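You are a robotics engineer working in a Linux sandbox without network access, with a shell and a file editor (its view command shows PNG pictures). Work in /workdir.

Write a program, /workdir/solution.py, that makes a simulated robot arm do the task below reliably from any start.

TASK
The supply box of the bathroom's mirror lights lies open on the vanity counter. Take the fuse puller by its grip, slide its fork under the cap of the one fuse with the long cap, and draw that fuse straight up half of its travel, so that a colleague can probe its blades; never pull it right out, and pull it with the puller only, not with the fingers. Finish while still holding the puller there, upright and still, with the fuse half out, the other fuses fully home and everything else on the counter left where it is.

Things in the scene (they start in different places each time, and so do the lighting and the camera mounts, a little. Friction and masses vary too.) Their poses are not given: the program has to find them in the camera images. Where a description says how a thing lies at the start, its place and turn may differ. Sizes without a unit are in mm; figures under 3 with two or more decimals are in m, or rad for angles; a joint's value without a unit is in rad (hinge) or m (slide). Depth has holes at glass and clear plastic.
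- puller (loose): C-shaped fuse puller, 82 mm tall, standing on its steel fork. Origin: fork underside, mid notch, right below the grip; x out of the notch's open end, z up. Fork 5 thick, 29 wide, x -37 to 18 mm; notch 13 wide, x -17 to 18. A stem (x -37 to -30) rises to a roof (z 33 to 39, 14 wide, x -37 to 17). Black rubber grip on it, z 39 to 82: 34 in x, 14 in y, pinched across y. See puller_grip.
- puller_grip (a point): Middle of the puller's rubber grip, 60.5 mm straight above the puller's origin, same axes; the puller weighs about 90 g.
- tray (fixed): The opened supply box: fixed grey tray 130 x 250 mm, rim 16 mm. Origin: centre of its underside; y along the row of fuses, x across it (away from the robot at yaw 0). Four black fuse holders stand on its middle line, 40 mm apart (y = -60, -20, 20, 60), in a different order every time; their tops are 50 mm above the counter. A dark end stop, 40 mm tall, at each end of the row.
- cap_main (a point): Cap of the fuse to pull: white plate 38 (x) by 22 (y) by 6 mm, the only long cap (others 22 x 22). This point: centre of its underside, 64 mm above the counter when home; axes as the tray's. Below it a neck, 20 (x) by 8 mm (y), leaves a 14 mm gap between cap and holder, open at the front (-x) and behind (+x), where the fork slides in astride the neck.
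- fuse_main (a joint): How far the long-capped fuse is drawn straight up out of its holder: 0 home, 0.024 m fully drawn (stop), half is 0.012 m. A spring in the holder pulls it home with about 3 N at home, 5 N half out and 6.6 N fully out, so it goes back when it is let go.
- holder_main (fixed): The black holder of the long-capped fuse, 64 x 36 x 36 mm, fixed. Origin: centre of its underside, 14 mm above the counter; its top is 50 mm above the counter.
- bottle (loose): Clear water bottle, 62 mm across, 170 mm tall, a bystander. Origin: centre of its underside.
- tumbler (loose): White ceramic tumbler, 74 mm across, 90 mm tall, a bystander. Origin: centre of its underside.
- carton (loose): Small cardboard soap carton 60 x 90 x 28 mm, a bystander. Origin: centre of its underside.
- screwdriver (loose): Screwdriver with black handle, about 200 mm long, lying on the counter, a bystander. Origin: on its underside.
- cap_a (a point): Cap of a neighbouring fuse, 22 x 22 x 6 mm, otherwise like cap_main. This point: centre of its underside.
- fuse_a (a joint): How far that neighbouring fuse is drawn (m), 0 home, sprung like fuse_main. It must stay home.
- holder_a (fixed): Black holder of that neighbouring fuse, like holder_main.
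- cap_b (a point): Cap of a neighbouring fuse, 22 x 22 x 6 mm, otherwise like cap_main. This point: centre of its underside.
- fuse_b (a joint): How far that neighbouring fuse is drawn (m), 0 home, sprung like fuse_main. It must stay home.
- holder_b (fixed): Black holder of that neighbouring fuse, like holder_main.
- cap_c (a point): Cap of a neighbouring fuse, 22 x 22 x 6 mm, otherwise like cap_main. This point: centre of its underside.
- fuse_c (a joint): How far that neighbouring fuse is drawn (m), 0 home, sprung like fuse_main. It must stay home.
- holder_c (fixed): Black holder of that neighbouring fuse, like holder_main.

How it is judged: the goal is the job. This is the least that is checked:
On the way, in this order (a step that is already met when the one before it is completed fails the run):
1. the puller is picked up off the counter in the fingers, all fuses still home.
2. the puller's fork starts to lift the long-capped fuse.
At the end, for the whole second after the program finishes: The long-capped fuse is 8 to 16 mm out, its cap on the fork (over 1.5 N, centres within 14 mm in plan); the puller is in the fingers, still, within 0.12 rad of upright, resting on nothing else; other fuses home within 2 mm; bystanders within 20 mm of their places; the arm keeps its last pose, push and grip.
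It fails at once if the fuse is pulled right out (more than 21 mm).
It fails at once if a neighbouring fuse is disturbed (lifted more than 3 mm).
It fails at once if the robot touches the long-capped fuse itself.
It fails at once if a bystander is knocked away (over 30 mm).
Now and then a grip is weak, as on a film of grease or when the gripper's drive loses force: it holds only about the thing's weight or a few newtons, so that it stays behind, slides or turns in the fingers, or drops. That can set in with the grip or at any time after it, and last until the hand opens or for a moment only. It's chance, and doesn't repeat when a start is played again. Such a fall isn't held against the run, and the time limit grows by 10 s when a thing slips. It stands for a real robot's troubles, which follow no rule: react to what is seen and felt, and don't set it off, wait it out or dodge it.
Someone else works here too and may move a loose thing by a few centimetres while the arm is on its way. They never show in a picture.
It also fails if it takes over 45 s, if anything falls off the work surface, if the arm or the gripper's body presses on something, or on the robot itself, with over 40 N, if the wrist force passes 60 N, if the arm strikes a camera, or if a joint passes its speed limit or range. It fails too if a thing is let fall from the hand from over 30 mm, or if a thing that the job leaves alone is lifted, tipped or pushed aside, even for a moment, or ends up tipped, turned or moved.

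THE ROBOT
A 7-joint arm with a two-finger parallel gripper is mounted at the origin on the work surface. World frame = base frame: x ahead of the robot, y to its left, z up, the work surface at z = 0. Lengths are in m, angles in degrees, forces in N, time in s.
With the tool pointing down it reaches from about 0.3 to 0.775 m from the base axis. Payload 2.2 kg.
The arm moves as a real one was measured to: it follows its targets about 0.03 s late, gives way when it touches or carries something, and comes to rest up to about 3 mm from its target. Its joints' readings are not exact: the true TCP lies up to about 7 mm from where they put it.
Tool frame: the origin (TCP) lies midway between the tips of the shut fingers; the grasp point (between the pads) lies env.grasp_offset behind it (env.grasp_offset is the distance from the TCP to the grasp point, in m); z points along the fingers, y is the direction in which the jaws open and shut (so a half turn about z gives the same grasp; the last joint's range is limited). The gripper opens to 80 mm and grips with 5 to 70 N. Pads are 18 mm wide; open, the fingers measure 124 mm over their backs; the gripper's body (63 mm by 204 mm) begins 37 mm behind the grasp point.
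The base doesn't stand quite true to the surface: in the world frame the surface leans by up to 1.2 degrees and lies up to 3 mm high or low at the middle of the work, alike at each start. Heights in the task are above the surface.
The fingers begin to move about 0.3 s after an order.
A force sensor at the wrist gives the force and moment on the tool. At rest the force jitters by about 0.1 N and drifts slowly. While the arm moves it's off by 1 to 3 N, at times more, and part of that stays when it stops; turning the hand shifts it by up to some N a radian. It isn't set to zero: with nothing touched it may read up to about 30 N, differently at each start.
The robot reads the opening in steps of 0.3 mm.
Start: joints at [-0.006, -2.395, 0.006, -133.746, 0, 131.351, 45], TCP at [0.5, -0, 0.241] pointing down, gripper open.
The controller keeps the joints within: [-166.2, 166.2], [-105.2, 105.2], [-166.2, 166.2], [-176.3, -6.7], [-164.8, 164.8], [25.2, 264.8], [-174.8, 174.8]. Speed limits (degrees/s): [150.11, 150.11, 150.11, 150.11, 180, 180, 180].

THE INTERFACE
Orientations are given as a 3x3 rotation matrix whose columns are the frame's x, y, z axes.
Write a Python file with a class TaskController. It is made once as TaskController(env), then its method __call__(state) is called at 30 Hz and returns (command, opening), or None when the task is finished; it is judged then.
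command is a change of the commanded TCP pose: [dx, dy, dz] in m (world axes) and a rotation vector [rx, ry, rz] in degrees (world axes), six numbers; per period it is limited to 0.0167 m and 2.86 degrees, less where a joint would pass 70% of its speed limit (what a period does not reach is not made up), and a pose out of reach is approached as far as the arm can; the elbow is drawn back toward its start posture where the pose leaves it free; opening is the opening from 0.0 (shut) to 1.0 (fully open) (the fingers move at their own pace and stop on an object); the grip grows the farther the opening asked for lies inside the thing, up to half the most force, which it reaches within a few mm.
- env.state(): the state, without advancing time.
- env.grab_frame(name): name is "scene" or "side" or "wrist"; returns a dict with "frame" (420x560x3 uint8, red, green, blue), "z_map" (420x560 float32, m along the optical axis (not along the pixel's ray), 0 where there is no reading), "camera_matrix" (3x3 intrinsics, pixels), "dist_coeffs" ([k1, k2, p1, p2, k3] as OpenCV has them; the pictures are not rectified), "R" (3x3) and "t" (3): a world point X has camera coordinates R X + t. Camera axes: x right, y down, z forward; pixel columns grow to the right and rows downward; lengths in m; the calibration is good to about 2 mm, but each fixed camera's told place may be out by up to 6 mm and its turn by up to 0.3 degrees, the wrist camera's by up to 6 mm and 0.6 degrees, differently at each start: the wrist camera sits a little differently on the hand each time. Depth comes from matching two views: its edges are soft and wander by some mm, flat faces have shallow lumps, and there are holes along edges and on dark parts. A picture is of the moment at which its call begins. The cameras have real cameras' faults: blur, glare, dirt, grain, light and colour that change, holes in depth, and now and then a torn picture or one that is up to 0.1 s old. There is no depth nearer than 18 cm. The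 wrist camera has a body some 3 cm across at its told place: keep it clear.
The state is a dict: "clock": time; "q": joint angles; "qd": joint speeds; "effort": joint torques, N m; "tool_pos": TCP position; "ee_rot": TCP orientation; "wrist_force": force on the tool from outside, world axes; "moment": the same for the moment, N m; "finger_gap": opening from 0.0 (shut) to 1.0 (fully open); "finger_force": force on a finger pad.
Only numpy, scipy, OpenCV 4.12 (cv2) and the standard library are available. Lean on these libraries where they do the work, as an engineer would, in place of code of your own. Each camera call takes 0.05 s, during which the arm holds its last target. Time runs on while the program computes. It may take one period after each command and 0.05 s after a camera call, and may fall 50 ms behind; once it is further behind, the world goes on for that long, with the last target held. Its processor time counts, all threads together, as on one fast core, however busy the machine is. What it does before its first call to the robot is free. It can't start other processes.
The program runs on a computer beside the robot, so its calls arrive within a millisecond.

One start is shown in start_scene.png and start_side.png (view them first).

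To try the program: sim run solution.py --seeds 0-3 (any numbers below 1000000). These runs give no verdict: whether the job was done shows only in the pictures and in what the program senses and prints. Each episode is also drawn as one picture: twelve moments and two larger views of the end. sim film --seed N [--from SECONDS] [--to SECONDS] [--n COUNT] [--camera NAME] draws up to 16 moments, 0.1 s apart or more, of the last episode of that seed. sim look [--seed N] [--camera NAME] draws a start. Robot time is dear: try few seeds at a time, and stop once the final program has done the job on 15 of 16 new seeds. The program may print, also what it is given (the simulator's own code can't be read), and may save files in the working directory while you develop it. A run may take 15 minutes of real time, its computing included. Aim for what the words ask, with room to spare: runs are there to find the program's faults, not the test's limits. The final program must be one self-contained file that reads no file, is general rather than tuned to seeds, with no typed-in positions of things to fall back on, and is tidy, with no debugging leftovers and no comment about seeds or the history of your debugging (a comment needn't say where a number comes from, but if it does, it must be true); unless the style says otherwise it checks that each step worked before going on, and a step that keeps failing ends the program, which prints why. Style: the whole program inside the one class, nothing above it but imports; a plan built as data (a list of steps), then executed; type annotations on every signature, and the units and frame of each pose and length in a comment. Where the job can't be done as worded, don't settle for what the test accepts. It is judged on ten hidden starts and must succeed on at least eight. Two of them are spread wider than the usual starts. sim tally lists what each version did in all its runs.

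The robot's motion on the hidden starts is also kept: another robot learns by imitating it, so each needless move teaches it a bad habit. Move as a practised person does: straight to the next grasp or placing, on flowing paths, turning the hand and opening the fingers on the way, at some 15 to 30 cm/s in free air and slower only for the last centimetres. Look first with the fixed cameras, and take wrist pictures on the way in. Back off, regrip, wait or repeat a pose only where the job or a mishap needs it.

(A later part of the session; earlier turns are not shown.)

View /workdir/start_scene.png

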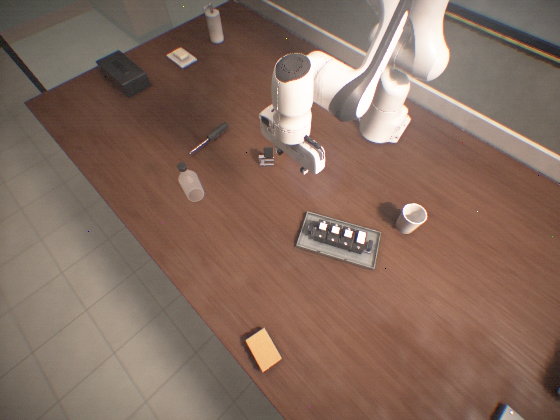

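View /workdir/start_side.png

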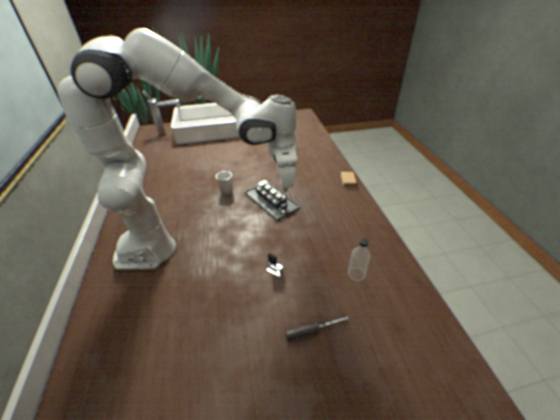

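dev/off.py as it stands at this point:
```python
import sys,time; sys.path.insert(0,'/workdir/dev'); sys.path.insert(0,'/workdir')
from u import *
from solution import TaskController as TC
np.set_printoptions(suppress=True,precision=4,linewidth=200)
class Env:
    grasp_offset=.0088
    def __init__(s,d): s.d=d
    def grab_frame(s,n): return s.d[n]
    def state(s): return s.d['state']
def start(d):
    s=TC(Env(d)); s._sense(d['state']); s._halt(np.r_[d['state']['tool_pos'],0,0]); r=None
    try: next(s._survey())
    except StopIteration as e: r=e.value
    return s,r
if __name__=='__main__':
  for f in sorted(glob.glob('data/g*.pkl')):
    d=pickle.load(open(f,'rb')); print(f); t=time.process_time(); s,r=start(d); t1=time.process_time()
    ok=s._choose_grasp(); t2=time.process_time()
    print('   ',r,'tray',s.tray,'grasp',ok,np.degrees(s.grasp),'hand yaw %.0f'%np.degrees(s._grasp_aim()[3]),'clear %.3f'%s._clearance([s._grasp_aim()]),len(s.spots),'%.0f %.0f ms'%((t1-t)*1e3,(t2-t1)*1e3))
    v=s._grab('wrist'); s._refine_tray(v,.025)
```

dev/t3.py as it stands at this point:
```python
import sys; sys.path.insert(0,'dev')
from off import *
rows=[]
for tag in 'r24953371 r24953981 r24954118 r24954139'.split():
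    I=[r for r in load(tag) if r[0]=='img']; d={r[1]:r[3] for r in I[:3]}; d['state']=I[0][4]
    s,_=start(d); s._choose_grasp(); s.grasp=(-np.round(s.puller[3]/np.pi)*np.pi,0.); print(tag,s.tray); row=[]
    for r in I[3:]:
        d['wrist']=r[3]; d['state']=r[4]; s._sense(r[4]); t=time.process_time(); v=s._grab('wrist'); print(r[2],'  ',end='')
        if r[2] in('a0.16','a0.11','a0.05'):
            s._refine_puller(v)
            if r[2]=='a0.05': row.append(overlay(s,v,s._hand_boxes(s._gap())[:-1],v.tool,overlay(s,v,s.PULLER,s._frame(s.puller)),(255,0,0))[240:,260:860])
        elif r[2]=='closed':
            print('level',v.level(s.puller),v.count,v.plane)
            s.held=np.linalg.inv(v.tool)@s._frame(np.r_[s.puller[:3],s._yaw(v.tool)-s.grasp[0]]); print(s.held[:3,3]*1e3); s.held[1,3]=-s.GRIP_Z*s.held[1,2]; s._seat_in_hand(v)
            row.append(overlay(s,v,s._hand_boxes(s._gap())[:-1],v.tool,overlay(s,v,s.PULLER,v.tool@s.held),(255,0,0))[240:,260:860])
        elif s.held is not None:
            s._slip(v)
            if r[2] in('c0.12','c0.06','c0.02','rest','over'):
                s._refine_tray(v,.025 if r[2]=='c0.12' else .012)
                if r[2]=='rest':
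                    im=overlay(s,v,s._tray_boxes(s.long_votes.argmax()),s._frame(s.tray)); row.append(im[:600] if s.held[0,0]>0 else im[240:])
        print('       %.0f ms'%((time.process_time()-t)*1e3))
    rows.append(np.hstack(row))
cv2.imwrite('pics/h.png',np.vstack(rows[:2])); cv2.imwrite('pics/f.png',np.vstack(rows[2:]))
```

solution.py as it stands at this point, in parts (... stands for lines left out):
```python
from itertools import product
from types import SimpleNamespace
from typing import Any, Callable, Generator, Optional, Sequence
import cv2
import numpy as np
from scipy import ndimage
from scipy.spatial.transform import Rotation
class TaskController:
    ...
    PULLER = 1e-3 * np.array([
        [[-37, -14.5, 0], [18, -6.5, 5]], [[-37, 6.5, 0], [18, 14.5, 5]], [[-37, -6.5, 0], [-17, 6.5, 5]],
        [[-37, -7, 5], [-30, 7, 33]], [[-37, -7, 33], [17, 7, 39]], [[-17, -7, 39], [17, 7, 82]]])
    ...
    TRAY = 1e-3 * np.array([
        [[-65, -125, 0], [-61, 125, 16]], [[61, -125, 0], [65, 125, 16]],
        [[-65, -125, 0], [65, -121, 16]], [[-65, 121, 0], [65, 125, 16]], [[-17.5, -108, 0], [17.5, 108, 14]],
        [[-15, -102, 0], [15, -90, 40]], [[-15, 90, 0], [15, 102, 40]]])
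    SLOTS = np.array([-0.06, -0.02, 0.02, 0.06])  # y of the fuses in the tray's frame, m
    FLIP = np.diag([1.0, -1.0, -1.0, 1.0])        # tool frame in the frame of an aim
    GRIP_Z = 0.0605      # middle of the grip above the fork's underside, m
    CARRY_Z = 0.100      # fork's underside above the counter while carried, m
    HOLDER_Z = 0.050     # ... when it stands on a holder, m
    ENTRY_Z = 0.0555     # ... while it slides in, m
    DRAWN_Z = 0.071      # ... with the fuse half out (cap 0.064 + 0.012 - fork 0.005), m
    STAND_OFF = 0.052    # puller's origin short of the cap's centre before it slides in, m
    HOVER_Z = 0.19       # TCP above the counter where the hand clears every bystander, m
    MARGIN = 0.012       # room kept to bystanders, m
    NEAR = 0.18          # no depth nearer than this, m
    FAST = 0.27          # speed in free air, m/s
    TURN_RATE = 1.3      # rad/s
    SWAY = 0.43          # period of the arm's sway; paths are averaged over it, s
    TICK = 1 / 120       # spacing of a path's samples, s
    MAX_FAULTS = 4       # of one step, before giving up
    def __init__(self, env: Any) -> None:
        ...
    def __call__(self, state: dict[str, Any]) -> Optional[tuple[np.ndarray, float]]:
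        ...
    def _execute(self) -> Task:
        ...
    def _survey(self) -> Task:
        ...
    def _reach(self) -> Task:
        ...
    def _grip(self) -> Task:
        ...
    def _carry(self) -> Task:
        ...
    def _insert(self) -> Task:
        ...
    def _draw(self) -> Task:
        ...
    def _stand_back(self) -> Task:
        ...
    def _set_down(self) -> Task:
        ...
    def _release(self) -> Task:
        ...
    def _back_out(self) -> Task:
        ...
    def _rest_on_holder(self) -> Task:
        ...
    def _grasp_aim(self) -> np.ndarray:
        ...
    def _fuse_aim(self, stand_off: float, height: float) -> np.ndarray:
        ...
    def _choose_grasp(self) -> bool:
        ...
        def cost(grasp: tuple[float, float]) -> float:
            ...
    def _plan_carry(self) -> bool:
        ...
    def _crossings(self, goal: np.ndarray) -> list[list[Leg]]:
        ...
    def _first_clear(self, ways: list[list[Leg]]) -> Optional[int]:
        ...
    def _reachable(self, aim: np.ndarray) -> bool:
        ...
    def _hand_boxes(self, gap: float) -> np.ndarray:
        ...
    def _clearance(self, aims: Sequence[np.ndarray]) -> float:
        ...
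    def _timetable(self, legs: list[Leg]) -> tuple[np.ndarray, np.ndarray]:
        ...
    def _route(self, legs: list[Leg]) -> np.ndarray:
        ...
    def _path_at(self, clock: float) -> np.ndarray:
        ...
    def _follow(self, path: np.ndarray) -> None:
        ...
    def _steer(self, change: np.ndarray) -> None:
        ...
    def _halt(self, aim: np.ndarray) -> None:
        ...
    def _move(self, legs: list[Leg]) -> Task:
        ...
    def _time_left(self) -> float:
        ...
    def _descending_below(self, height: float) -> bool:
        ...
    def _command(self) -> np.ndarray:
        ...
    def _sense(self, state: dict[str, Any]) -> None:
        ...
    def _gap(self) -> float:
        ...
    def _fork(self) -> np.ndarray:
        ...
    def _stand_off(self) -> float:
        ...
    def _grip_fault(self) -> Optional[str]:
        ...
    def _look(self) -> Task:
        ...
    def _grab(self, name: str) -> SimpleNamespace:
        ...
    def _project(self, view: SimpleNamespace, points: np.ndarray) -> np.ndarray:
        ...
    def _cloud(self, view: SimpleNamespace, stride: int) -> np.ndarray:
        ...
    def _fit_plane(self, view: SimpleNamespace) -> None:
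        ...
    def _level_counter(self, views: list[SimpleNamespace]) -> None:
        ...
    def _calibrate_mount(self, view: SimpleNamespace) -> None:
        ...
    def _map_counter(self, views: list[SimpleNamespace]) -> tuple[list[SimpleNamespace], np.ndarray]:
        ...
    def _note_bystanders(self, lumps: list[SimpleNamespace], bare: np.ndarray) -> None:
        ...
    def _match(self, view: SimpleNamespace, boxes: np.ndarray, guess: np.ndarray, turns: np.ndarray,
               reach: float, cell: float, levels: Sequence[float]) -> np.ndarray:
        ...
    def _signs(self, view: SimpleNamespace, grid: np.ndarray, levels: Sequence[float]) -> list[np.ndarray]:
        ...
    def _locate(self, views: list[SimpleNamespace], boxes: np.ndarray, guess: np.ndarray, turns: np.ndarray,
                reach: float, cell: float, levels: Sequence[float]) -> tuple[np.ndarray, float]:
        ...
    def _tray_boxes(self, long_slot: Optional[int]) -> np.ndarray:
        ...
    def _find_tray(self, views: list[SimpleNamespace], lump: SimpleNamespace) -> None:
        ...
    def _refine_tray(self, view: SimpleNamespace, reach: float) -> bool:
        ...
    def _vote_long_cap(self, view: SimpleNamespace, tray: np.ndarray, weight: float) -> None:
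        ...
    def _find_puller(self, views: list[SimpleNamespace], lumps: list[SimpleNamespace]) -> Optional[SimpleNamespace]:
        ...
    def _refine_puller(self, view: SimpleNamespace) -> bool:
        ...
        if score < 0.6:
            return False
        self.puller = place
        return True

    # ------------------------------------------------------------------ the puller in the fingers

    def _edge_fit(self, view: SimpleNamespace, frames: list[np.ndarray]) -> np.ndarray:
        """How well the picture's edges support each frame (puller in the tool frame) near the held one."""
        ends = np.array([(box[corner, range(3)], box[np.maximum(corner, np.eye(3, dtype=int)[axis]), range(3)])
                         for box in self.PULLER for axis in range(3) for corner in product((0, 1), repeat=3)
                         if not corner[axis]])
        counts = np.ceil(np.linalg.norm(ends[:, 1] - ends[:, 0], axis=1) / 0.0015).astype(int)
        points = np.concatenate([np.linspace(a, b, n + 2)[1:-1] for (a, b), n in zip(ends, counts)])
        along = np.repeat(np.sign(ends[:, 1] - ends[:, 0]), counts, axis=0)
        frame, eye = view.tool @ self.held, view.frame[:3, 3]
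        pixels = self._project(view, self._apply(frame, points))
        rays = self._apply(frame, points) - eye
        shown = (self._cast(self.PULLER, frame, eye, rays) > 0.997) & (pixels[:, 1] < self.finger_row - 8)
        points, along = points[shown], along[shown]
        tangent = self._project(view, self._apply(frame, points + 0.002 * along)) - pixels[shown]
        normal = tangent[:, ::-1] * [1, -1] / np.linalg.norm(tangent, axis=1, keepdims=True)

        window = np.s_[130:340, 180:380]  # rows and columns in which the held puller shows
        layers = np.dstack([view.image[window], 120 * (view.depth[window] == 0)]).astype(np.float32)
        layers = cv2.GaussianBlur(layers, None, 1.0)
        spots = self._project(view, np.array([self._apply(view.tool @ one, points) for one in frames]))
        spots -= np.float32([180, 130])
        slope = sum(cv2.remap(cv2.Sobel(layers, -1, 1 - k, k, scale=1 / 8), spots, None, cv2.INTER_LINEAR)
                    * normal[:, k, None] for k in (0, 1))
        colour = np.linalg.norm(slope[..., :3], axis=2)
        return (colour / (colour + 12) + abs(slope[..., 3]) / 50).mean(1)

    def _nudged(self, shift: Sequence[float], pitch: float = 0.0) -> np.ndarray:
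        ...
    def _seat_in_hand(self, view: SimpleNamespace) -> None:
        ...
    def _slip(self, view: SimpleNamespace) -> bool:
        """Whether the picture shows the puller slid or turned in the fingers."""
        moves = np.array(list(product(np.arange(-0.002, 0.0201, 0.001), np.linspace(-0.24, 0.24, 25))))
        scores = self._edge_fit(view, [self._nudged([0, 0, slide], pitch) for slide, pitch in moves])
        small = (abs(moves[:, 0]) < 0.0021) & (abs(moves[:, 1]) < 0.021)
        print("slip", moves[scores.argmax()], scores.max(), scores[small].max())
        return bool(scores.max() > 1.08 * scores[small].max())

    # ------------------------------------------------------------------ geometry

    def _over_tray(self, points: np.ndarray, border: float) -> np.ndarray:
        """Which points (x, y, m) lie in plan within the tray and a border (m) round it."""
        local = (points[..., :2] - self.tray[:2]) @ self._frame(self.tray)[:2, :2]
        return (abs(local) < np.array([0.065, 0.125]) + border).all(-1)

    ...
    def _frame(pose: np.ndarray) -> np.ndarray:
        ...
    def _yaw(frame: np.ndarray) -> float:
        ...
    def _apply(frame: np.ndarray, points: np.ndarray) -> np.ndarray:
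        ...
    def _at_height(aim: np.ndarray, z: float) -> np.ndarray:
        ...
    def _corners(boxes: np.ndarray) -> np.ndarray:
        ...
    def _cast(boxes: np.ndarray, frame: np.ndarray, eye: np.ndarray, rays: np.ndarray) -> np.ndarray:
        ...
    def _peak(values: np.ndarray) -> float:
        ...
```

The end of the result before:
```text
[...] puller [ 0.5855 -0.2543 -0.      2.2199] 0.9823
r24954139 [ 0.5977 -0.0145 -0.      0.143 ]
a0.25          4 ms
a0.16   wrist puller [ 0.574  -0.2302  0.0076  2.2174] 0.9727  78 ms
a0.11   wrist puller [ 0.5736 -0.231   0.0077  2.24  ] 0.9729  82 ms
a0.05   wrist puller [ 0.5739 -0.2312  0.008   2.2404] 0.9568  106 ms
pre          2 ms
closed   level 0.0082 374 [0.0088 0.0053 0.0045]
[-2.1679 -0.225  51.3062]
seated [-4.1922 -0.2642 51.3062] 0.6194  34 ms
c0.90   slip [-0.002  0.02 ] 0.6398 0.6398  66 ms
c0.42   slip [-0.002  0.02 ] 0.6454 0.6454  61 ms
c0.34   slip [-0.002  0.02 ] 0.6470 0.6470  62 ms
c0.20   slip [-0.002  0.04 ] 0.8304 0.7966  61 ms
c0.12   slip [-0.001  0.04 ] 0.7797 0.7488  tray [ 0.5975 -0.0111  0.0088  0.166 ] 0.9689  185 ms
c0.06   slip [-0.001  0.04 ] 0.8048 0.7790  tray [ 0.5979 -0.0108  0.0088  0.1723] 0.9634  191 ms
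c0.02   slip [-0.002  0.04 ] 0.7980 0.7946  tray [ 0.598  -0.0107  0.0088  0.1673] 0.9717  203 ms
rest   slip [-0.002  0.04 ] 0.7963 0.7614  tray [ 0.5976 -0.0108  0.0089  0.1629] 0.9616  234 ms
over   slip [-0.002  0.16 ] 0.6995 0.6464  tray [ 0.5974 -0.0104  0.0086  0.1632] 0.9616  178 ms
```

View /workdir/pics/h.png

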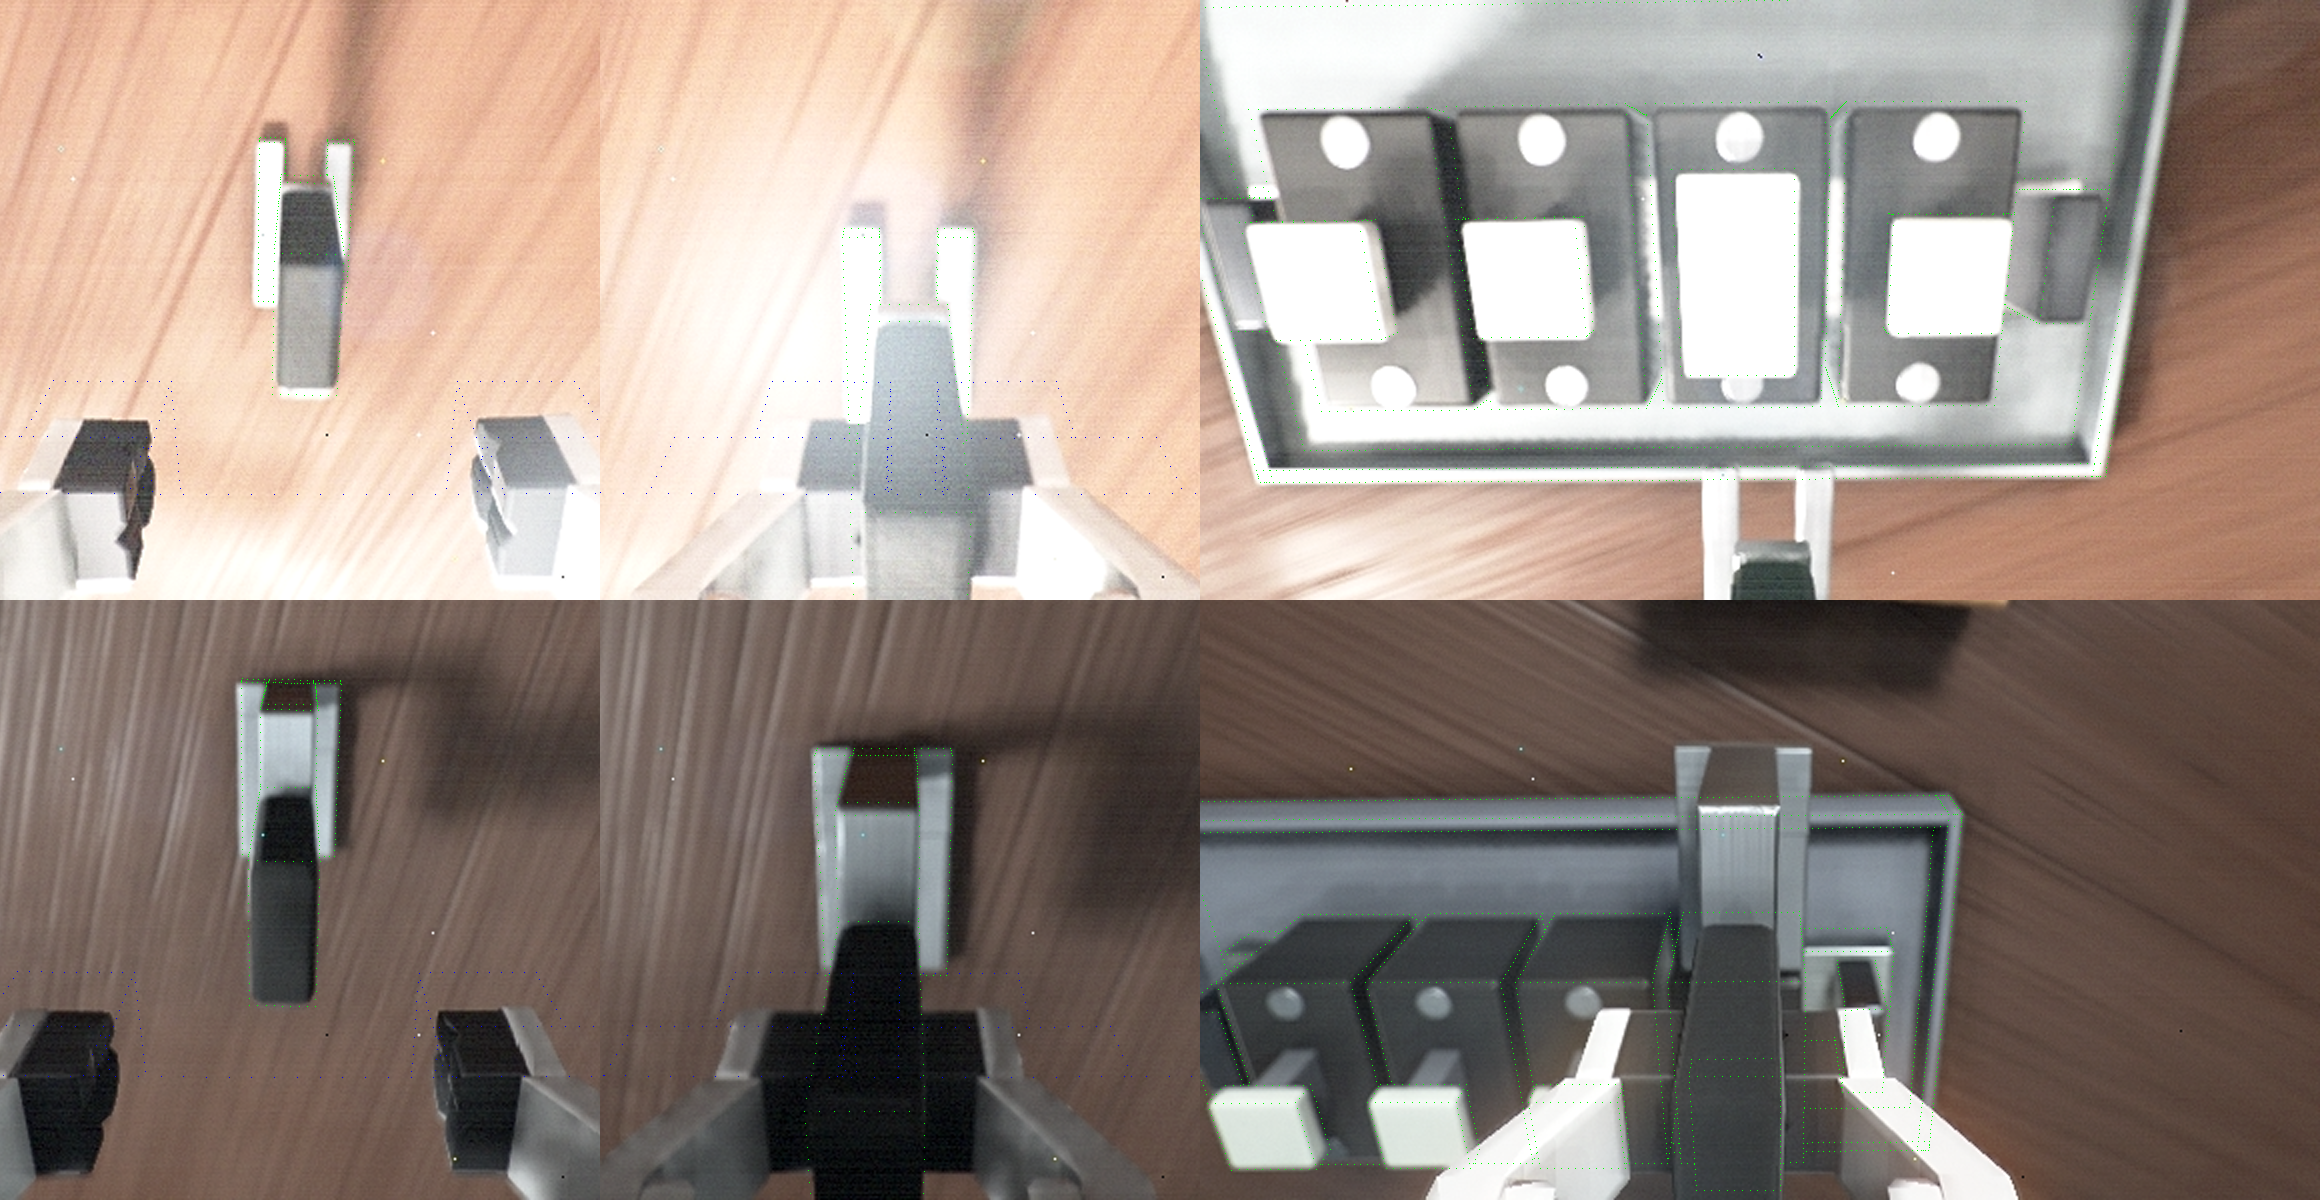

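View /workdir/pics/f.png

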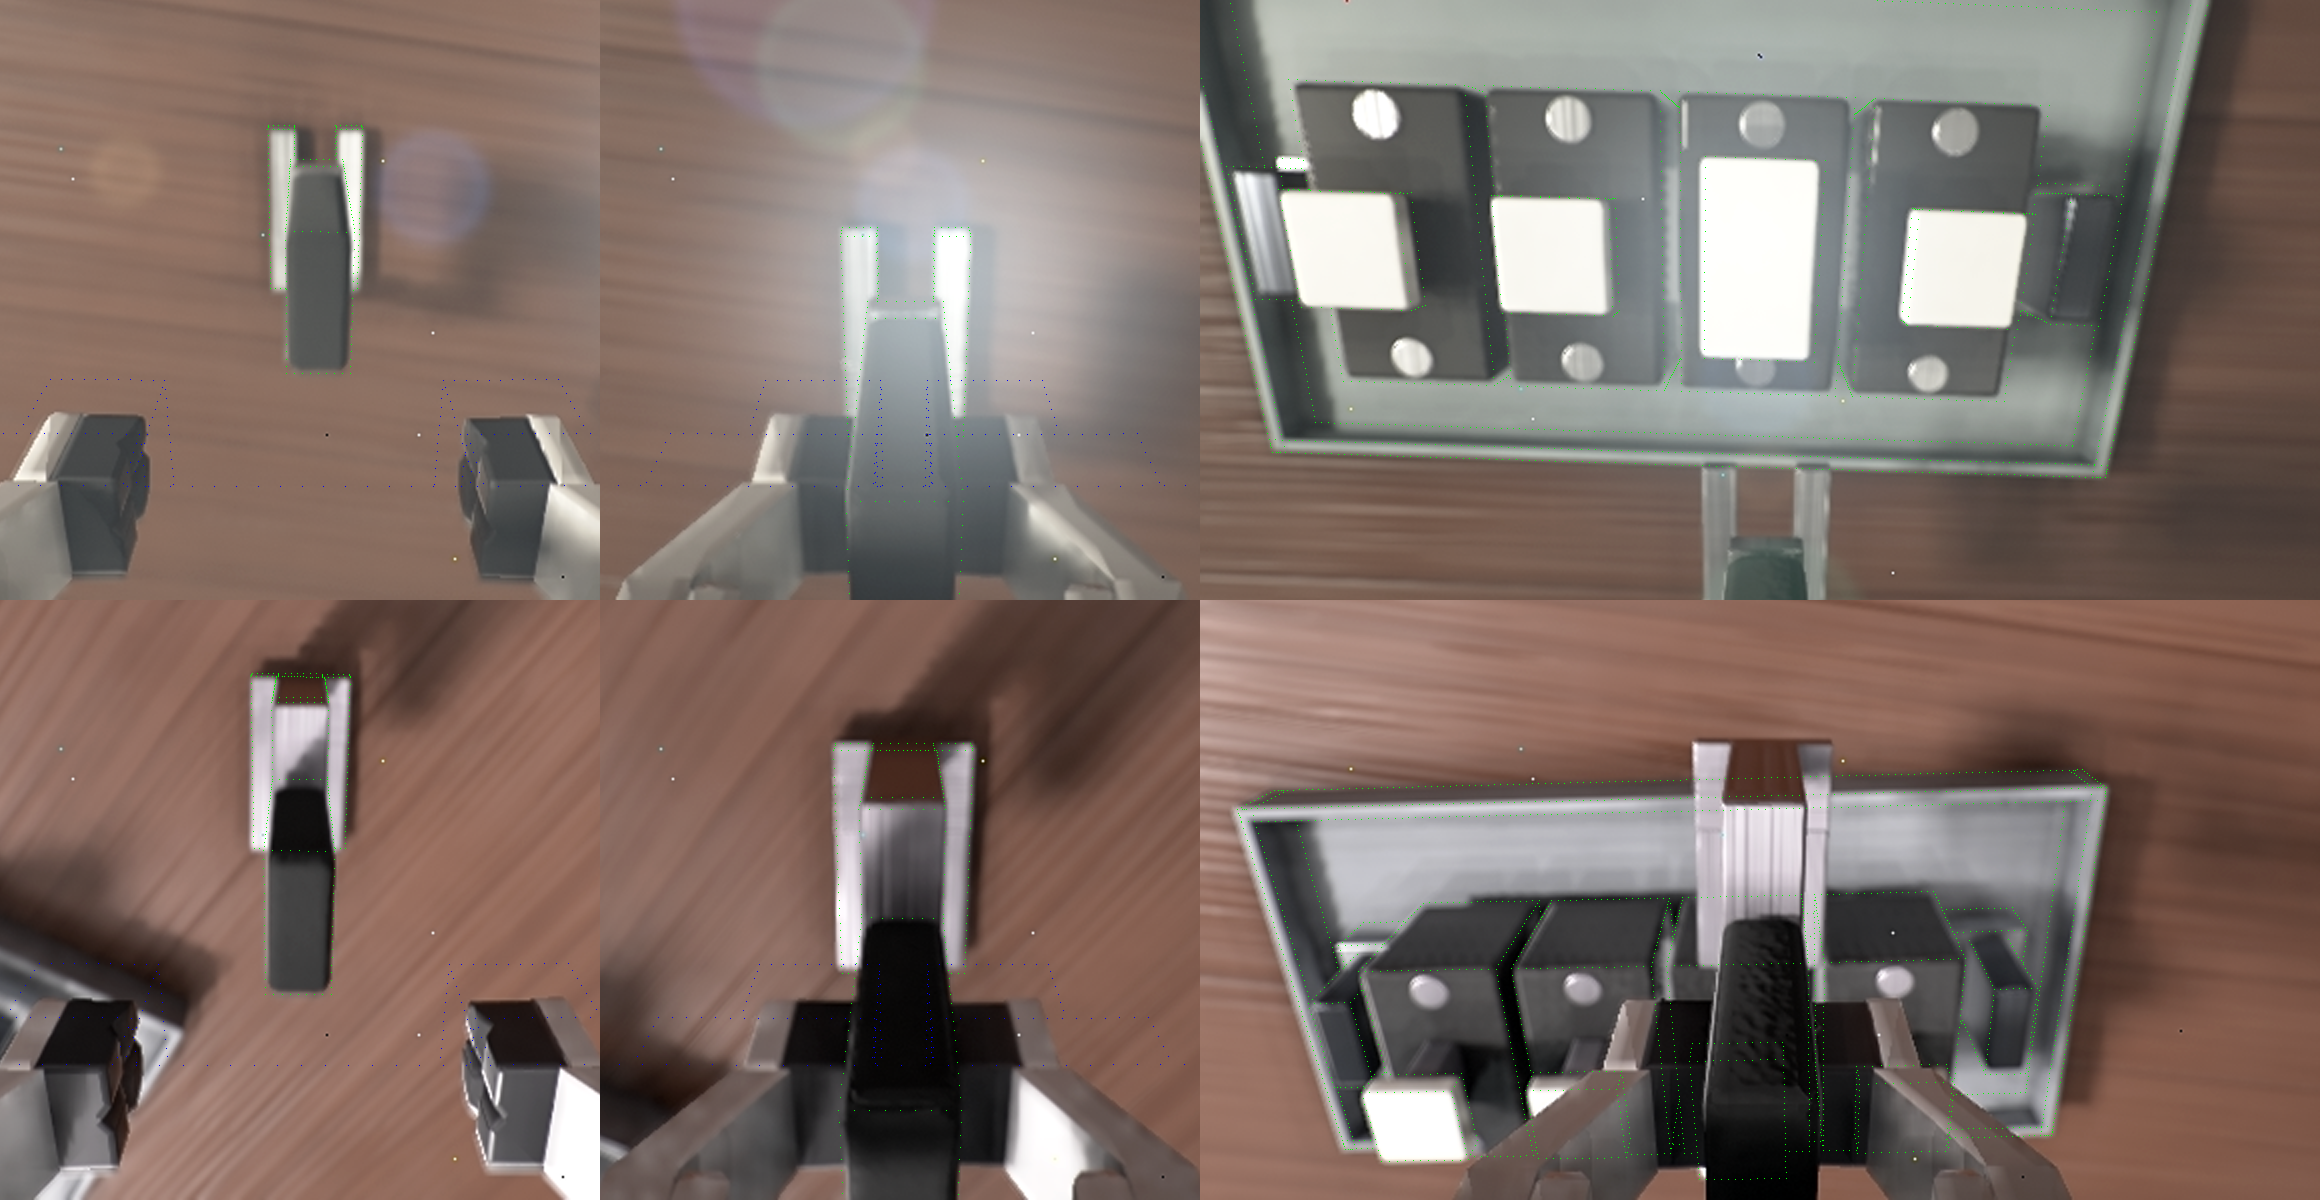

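```bash
cd /workdir; python3 - <<'E'
s=open('solution.py').read()
a=s.index("    def _edge_fit"); b=s.index("    # ------------------------------------------------------------------ geometry")
s=s[:a]+'''    def _edge_fit(self, view: SimpleNamespace, axis: int, moves: np.ndarray) -> np.ndarray:
        """How well the picture shows the held puller's edges along its x or y axis (0 or 1) after each move.

        A move is [x, y, z] in tool axes (m) and a pitch about the grasp point (rad). Lower edges count only
        in the outline of the depth's hole, because upright steel faces mirror the counter.
        """
        points, upper = [], []
        for (low, high), side, top in product(self.PULLER, (0, 1), (0, 1)):
            start = np.where([side * axis, side * (1 - axis), top], high, low)
            line = start + np.arange(0.001, high[axis] - low[axis], 0.001 if axis else 0.002)[:, None] * np.eye(3)[axis]
            points, upper = points + list(line), upper + [top] * len(line)
        eye, points = view.frame[:3, 3], self._apply(self.held, np.array(points))
        placed = self._apply(view.tool, points)
        shown = ((self._cast(self.PULLER, view.tool @ self.held, eye, placed - eye) > 0.997)
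                 & (self._project(view, placed)[:, 1] < self.finger_row - 8))
        pivot = np.array([0, 0, -self.env.grasp_offset])
        turns = Rotation.from_euler("y", moves[:, 3]).as_matrix()
        moved = (points[shown] - pivot) @ turns.transpose(0, 2, 1) + pivot + moves[:, None, :3]

        window = np.s_[130:340, 180:380]  # rows and columns in which the held puller shows
        layers = np.dstack([view.image[window], 120 * (view.depth[window] == 0)]).astype(np.float32)
        slopes = cv2.Sobel(cv2.GaussianBlur(layers, None, 1.0), -1, 1 - axis, axis, scale=1 / 8)
        pixels = self._project(view, self._apply(view.tool, moved)) - np.float32([180, 130])
        slope = cv2.remap(slopes, pixels, None, cv2.INTER_LINEAR)
        colour = np.linalg.norm(slope[..., :3], axis=2) * np.array(upper)[shown]
        return (colour / (colour + 20) + abs(slope[..., 3]) / 80).mean(1)

    def _seat_in_hand(self, view: SimpleNamespace, axis: int, reach: float) -> None:
        """Corrects the held frame by up to reach (m) along the tool's x or y axis (0 or 1)."""
        steps = np.linspace(-reach, reach, 25)
        scores = self._edge_fit(view, 1 - axis, steps[:, None] * np.eye(4)[axis])
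        self.held[axis, 3] += np.interp(self._peak(scores), range(len(steps)), steps)
        print("seated", axis, self.held[:3, 3] * 1e3, scores.max())

    def _slip(self, view: SimpleNamespace) -> bool:
        """Whether the picture shows the puller slid or turned in the fingers."""
        moves = np.array(list(product([0], [0], np.arange(-0.002, 0.025, 0.001), np.linspace(-0.36, 0.36, 49))))
        scores = self._edge_fit(view, 1, moves)
        unmoved = scores[(abs(moves[:, 2]) < 0.0015) & (abs(moves[:, 3]) < 0.02)].max()
        print("slip", moves[scores.argmax()][2:], "%.2f %.2f ratio %.2f" % (scores.max(), unmoved, unmoved / scores.max()))
        return bool(unmoved < 0.65 * scores.max())

'''+s[b:]
open('solution.py','w').write(s)
E
cat > dev/t4.py <<'E'
import sys,io,contextlib; sys.path.insert(0,'dev')
from off import *
for tag in 'r24953371 r24953981 r24954118 r24954139'.split():
    I=[r for r in load(tag) if r[0]=='img']; d={r[1]:r[3] for r in I[:3]}; d['state']=I[0][4]
    s,_=start(d); s._choose_grasp(); s.grasp=(-np.round(s.puller[3]/np.pi)*np.pi,0.)
    for r in I[3:]:
        d['wrist']=r[3]; d['state']=r[4]; s._sense(r[4]); v=s._grab('wrist')
        if r[2] in('a0.16','a0.11','a0.05'): s._refine_puller(v)
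        elif r[2]=='closed':
            s.held=np.linalg.inv(v.tool)@s._frame(np.r_[s.puller[:3],s._yaw(v.tool)-s.grasp[0]]); print(s.held[:3,3]*1e3); s.held[1,3]=-s.GRIP_Z*s.held[1,2]; s._seat_in_hand(v,1,.003);s._seat_in_hand(v,0,.003)
        elif s.held is not None:
            H=s.held.copy(); o=io.StringIO()
            with contextlib.redirect_stdout(o):
                s._seat_in_hand(v,1,.002); s._seat_in_hand(v,0,.002); d_=(s.held-H)[:2,3]*1e3
                for dz in(0,.003,.005,.008,.012):
                    s.held=H.copy(); s.held[2,3]-=dz; s._slip(v)
            s.held=H; print(r[2],d_.round(2),[l.split()[-1] for l in o.getvalue().splitlines()[2:]],o.getvalue().splitlines()[2])
E
export OPENBLAS_NUM_THREADS=1 OPENCV_FOR_THREADS_NUM=1; python3 dev/t4.py | grep -v puller
```

```text
[ 0.2184  0.2394 51.6736]
seated 1 [ 0.2184 -0.5971 51.6736] 0.22176719909677536
seated 0 [ 0.4481 -0.5971 51.6736] 0.14945961244994313
c0.90 [-0.16 -0.28] ['1.00', '0.82', '0.66', '0.10', '0.06'] slip [-0.001  0.015] 0.19 0.19 ratio 1.00
c0.42 [-0.12 -0.12] ['1.00', '0.80', '0.56', '0.10', '0.07'] slip [-0.001  0.015] 0.18 0.18 ratio 1.00
c0.34 [-0.6  -0.18] ['0.84', '0.83', '0.64', '0.13', '0.09'] slip [ 0.005 -0.045] 0.44 0.37 ratio 0.84
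c0.20 [-0.59 -0.4 ] ['0.81', '0.79', '0.67', '0.12', '0.08'] slip [ 0.005 -0.045] 0.49 0.40 ratio 0.81
c0.12 [-0.36 -0.41] ['0.97', '0.80', '0.68', '0.20', '0.08'] slip [ 0.005 -0.03 ] 0.37 0.36 ratio 0.97
c0.06 [-0.74 -0.35] ['0.78', '0.85', '0.72', '0.13', '0.09'] slip [ 0.005 -0.015] 0.38 0.29 ratio 0.78
c0.02 [-0.57 -0.29] ['0.88', '0.84', '0.81', '0.21', '0.11'] slip [ 0.006 -0.06 ] 0.39 0.34 ratio 0.88
rest [-0.55 -0.38] ['0.82', '0.88', '0.78', '0.16', '0.12'] slip [ 0.005 -0.045] 0.39 0.32 ratio 0.82
over [-0.61 -0.52] ['0.88', '0.92', '0.91', '0.23', '0.13'] slip [ 0.003 -0.015] 0.28 0.24 ratio 0.88
[-1.1131  0.8154 51.092 ]
seated 1 [-1.1131 -0.2645 51.092 ] 0.5647540475905368
seated 0 [-1.8824 -0.2645 51.092 ] 0.1685698258550478
c0.90 [-0.08 -0.03] ['0.72', '0.73', '0.61', '0.46', '0.22'] slip [ 0.012 -0.36 ] 0.26 0.19 ratio 0.72
c0.42 [0.5  0.03] ['0.99', '0.82', '0.44', '0.44', '0.20'] slip [-0.002  0.03 ] 0.31 0.30 ratio 0.99
c0.34 [0.65 0.07] ['1.00', '0.77', '0.45', '0.29', '0.18'] slip [0.    0.015] 0.31 0.31 ratio 1.00
c0.20 [0.71 0.01] ['0.99', '0.79', '0.63', '0.33', '0.14'] slip [0.002 0.   ] 0.35 0.35 ratio 0.99
c0.12 [ 0.65 -0.47] ['1.00', '0.84', '0.64', '0.36', '0.15'] slip [0.    0.015] 0.31 0.31 ratio 1.00
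c0.06 [ 0.76 -0.07] ['0.98', '0.75', '0.55', '0.32', '0.15'] slip [0.002 0.   ] 0.35 0.34 ratio 0.98
c0.02 [ 0.7  -0.08] ['1.00', '0.77', '0.57', '0.35', '0.15'] slip [0.002 0.   ] 0.31 0.31 ratio 1.00
rest [0.6  0.04] ['1.00', '0.81', '0.60', '0.32', '0.15'] slip [0.002 0.   ] 0.34 0.33 ratio 1.00
over [ 0.73 -0.08] ['1.00', '0.70', '0.57', '0.32', '0.15'] slip [0.    0.015] 0.32 0.32 ratio 1.00
[ 1.2598 -2.4862 51.4447]
seated 1 [ 1.2598  0.2193 51.4447] 0.3973430216516682
seated 0 [ 0.7157  0.2193 51.4447] 0.16863095525337798
c0.90 [-0.03 -0.04] ['1.00', '0.95', '0.80', '0.15', '0.13'] slip [0. 0.] 0.17 0.17 ratio 1.00
c0.42 [ 0.04 -0.09] ['0.96', '0.69', '0.39', '0.07', '0.07'] slip [ 0.007 -0.045] 0.33 0.32 ratio 0.96
c0.34 [ 0.06 -0.06] ['0.86', '0.66', '0.28', '0.07', '0.43'] slip [ 0.008 -0.06 ] 0.32 0.28 ratio 0.86
c0.20 [ 0.06 -0.04] ['0.87', '0.72', '0.45', '0.09', '0.07'] slip [ 0.007 -0.06 ] 0.43 0.37 ratio 0.87
c0.12 [ 0.16 -0.11] ['0.91', '0.83', '0.38', '0.09', '0.09'] slip [ 0.006 -0.045] 0.35 0.32 ratio 0.91
c0.06 [-0.01  0.02] ['0.96', '0.79', '0.36', '0.10', '0.08'] slip [ 0.008 -0.06 ] 0.36 0.34 ratio 0.96
c0.02 [ 0.11 -0.02] ['0.94', '0.79', '0.26', '0.09', '0.07'] slip [ 0.006 -0.045] 0.33 0.31 ratio 0.94
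rest [ 0.03 -0.11] ['0.86', '0.75', '0.30', '0.09', '0.08'] slip [ 0.006 -0.015] 0.36 0.31 ratio 0.86
over [ 2.   -0.01] ['0.66', '0.62', '0.29', '0.09', '0.09'] slip [ 0.006 -0.015] 0.36 0.24 ratio 0.66
[-2.1679 -0.225  51.3062]
seated 1 [-2.1679 -0.475  51.3062] 0.6454673350034714
seated 0 [-2.9967 -0.475  51.3062] 0.1783461629368492
c0.90 [-0.01 -0.02] ['0.80', '0.77', '0.58', '0.51', '0.27'] slip [ 0.014 -0.36 ] 0.23 0.19 ratio 0.80
c0.42 [-0.01 -0.01] ['0.80', '0.77', '0.58', '0.51', '0.27'] slip [ 0.014 -0.36 ] 0.23 0.19 ratio 0.80
c0.34 [-0.01  0.02] ['0.81', '0.77', '0.58', '0.51', '0.28'] slip [ 0.014 -0.36 ] 0.23 0.19 ratio 0.81
c0.20 [ 0.79 -0.13] ['0.96', '0.80', '0.41', '0.32', '0.17'] slip [-0.002  0.045] 0.33 0.31 ratio 0.96
c0.12 [ 0.48 -0.08] ['1.00', '0.85', '0.48', '0.36', '0.17'] slip [0.    0.015] 0.31 0.31 ratio 1.00
c0.06 [ 1.22 -0.25] ['0.93', '0.71', '0.44', '0.32', '0.10'] slip [-0.001  0.03 ] 0.37 0.34 ratio 0.93
c0.02 [ 0.83 -0.28] ['0.91', '0.85', '0.53', '0.33', '0.10'] slip [-0.002  0.045] 0.36 0.32 ratio 0.91
rest [ 0.35 -0.29] ['0.90', '0.82', '0.49', '0.33', '0.10'] slip [-0.002  0.045] 0.35 0.31 ratio 0.90
over [ 0.18 -0.34] ['0.80', '0.68', '0.41', '0.41', '0.14'] slip [-0.002  0.18 ] 0.28 0.22 ratio 0.80
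```

```bash
cd /workdir; python3 - <<'E'
s=open('solution.py').read()
a=s.index("    def _edge_fit"); b=s.index("    # ------------------------------------------------------------------ geometry")
s=s[:a]+'''    def _offset_in_hand(self, view: SimpleNamespace, axis: int, low: float, high: float) -> float:
        """Shift of the held puller along a tool axis (0, 1, 2), from low to high (m), that best fits its edges.

        Lower edges count only in the outline of the depth's hole, because upright steel faces mirror the counter.
        """
        along = int(axis != 1)  # the puller's axis along which the edges that show this shift run
        points, upper = [], []
        for (start, end), side, top in product(self.PULLER, (0, 1), (0, 1)):
            corner = np.where([side * along, side * (1 - along), top], end, start)
            line = corner + np.arange(0.001, end[along] - start[along], 0.001)[:, None] * np.eye(3)[along]
            points, upper = points + list(line), upper + [top] * len(line)
        eye, frame = view.frame[:3, 3], view.tool @ self.held
        points = self._apply(frame, np.array(points))
        shown = ((self._cast(self.PULLER, frame, eye, points - eye) > 0.997)
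                 & (self._project(view, points)[:, 1] < self.finger_row - 8))
        shifts = np.arange(low, high, 0.00025)
        pixels = self._project(view, points[shown] + shifts[:, None, None] * view.tool[:3, axis])

        hole = cv2.erode((view.depth == 0).astype(np.uint8), np.ones((3, 3)))  # holes are a pixel too wide
        layers = np.dstack([view.image, 120 * hole])[130:340, 180:380].astype(np.float32)
        slopes = cv2.Sobel(cv2.GaussianBlur(layers, None, 1.0), -1, 1 - along, along, scale=1 / 8)
        slope = cv2.remap(slopes, pixels - np.float32([180, 130]), None, cv2.INTER_LINEAR)
        colour = np.linalg.norm(slope[..., :3], axis=2) * np.array(upper)[shown]
        scores = (colour / (colour + 20) + abs(slope[..., 3]) / 80).mean(1)
        self.scores = scores
        return low + 0.00025 * self._peak(scores)

'''+s[b:]
open('solution.py','w').write(s)
E
cat > dev/t4.py <<'E'
import sys,io,contextlib; sys.path.insert(0,'dev')
from off import *
np.set_printoptions(precision=1)
for tag in 'r24953371 r24953981 r24954118 r24954139'.split():
    I=[r for r in load(tag) if r[0]=='img']; d={r[1]:r[3] for r in I[:3]}; d['state']=I[0][4]
    s,_=start(d); s._choose_grasp(); s.grasp=(-np.round(s.puller[3]/np.pi)*np.pi,0.)
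    for r in I[3:]:
        d['wrist']=r[3]; d['state']=r[4]; s._sense(r[4]); v=s._grab('wrist')
        if r[2] in('a0.16','a0.11','a0.05'): s._refine_puller(v)
        elif r[2]=='closed':
            s.held=np.linalg.inv(v.tool)@s._frame(np.r_[s.puller[:3],s._yaw(v.tool)-s.grasp[0]]); print(s.held[:3,3]*1e3); s.held[1,3]=-s.GRIP_Z*s.held[1,2]
            for ax in(1,0): s.held[ax,3]+=s._offset_in_hand(v,ax,-.002,.002)
            print(s.held[:3,3]*1e3)
        elif s.held is not None:
            H=s.held.copy(); o=[s._offset_in_hand(v,1,-.002,.002)]
            for dz in(0,.003,.005,.008,.012,.02):
                s.held=H.copy(); s.held[2,3]-=dz; o.append(s._offset_in_hand(v,2,-.015,.03))
                if dz==0: sc=s.scores; far=np.r_[sc[:40],sc[80:]].max()/sc[48:72].max()
            s.held=H; print(r[2],np.array(o)*1e3,'%.2f %.2f'%(sc.max(),far))
E
export OPENBLAS_NUM_THREADS=1 OPENCV_FOR_THREADS_NUM=1; python3 dev/t4.py | grep -v puller
```

```text
[ 0.2  0.2 51.7]
[ 0.4 -0.6 51.7]
c0.90 [-0.3 -0.4  2.6  4.6  7.6 11.6 19.6] 0.19 0.43
c0.42 [-0.1 -0.3  2.7  4.7  7.7 11.7 19.7] 0.17 0.47
c0.34 [-0.2  3.3  6.3  8.3 11.3 15.3 23.3] 0.39 0.67
c0.20 [-0.3  3.3  6.3  8.3 11.3 15.3 23.3] 0.45 0.53
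c0.12 [-0.4  4.   7.   9.  12.  16.  24. ] 0.38 0.80
c0.06 [-0.3  3.4  6.4  8.4 11.4 15.4 23.4] 0.38 0.68
c0.02 [-0.3 -2.4  0.6  2.6  5.6  9.6 17.6] 0.36 0.56
rest [-0.4 -2.4  0.6  2.6  5.6  9.6 17.6] 0.34 0.51
over [-0.4 -1.5  1.5  3.5  6.5 10.5 18.5] 0.27 0.56
[-1.1  0.8 51.1]
[-1.9 -0.3 51.1]
c0.90 [-0.  -0.1  2.9  4.9  7.4 11.4 19.4] 0.19 0.62
c0.42 [ 0.   1.2  4.2  6.2  8.4 12.4 20.4] 0.30 0.77
c0.34 [ 0.1  1.7  4.7  6.7 10.  14.  22. ] 0.34 0.56
c0.20 [ 0.   2.   5.   7.  10.1 14.1 22.1] 0.37 0.61
c0.12 [-0.4  1.7  4.7  6.7 10.1 14.1 22.1] 0.33 0.64
c0.06 [-0.   2.1  5.1  7.1 10.  14.  22. ] 0.37 0.66
c0.02 [ 0.  2.  5.  7. 10. 14. 22.] 0.33 0.70
rest [ 0.1  1.4  4.4  6.4  9.8 13.8 21.8] 0.35 0.74
over [-0.1  2.   5.   7.  10.  14.  22. ] 0.35 0.68
[ 1.3 -2.5 51.4]
[ 0.7  0.2 51.4]
c0.90 [-0.  0.  3.  5.  8. 12. 20.] 0.17 0.27
c0.42 [-0.  -0.5  2.5  4.5  7.5 11.5 19.5] 0.31 0.82
c0.34 [-0.1  5.2  8.2 10.2 13.2 17.2 25.2] 0.28 1.03
c0.20 [-0.  -0.1  2.9  4.9  7.9 11.9 19.9] 0.35 0.99
c0.12 [-0.2  4.7  7.7  9.7 12.7 16.7 24.7] 0.34 1.02
c0.06 [ 0.  -0.6  2.4  4.4  7.4 11.4 19.4] 0.34 0.92
c0.02 [-0.   4.7  7.7  9.7 12.7 16.7 24.7] 0.31 0.98
rest [-0.1  4.6  7.6  9.6 12.6 16.6 24.6] 0.37 1.15
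over [ 0.   5.7  8.7 10.7 13.7 17.7 25.7] 0.41 1.48
[-2.2 -0.2 51.3]
[-3.  -0.5 51.3]
c0.90 [-0.  -0.   3.   4.9  7.9 11.9 19.9] 0.18 0.64
c0.42 [-0.  -0.   3.   4.9  7.9 11.9 19.9] 0.19 0.64
c0.34 [ 0.  -0.1  2.9  4.9  7.9 11.9 19.9] 0.19 0.63
c0.20 [-0.   0.9  3.9  9.5 12.5 16.5 24.5] 0.30 0.90
c0.12 [-0.1  0.9  3.9  5.5  8.5 12.5 20.5] 0.29 0.79
c0.06 [-0.2  2.   5.   7.2 10.2 14.2 22.2] 0.33 0.85
c0.02 [-0.3  1.   4.   8.  11.  15.  23. ] 0.32 0.77
rest [-0.2  0.9  3.9  8.1 11.1 15.1 23.1] 0.30 0.86
over [-0.3 26.2 29.2 27.3 29.8 12.3 20.3] 0.24 1.09
```

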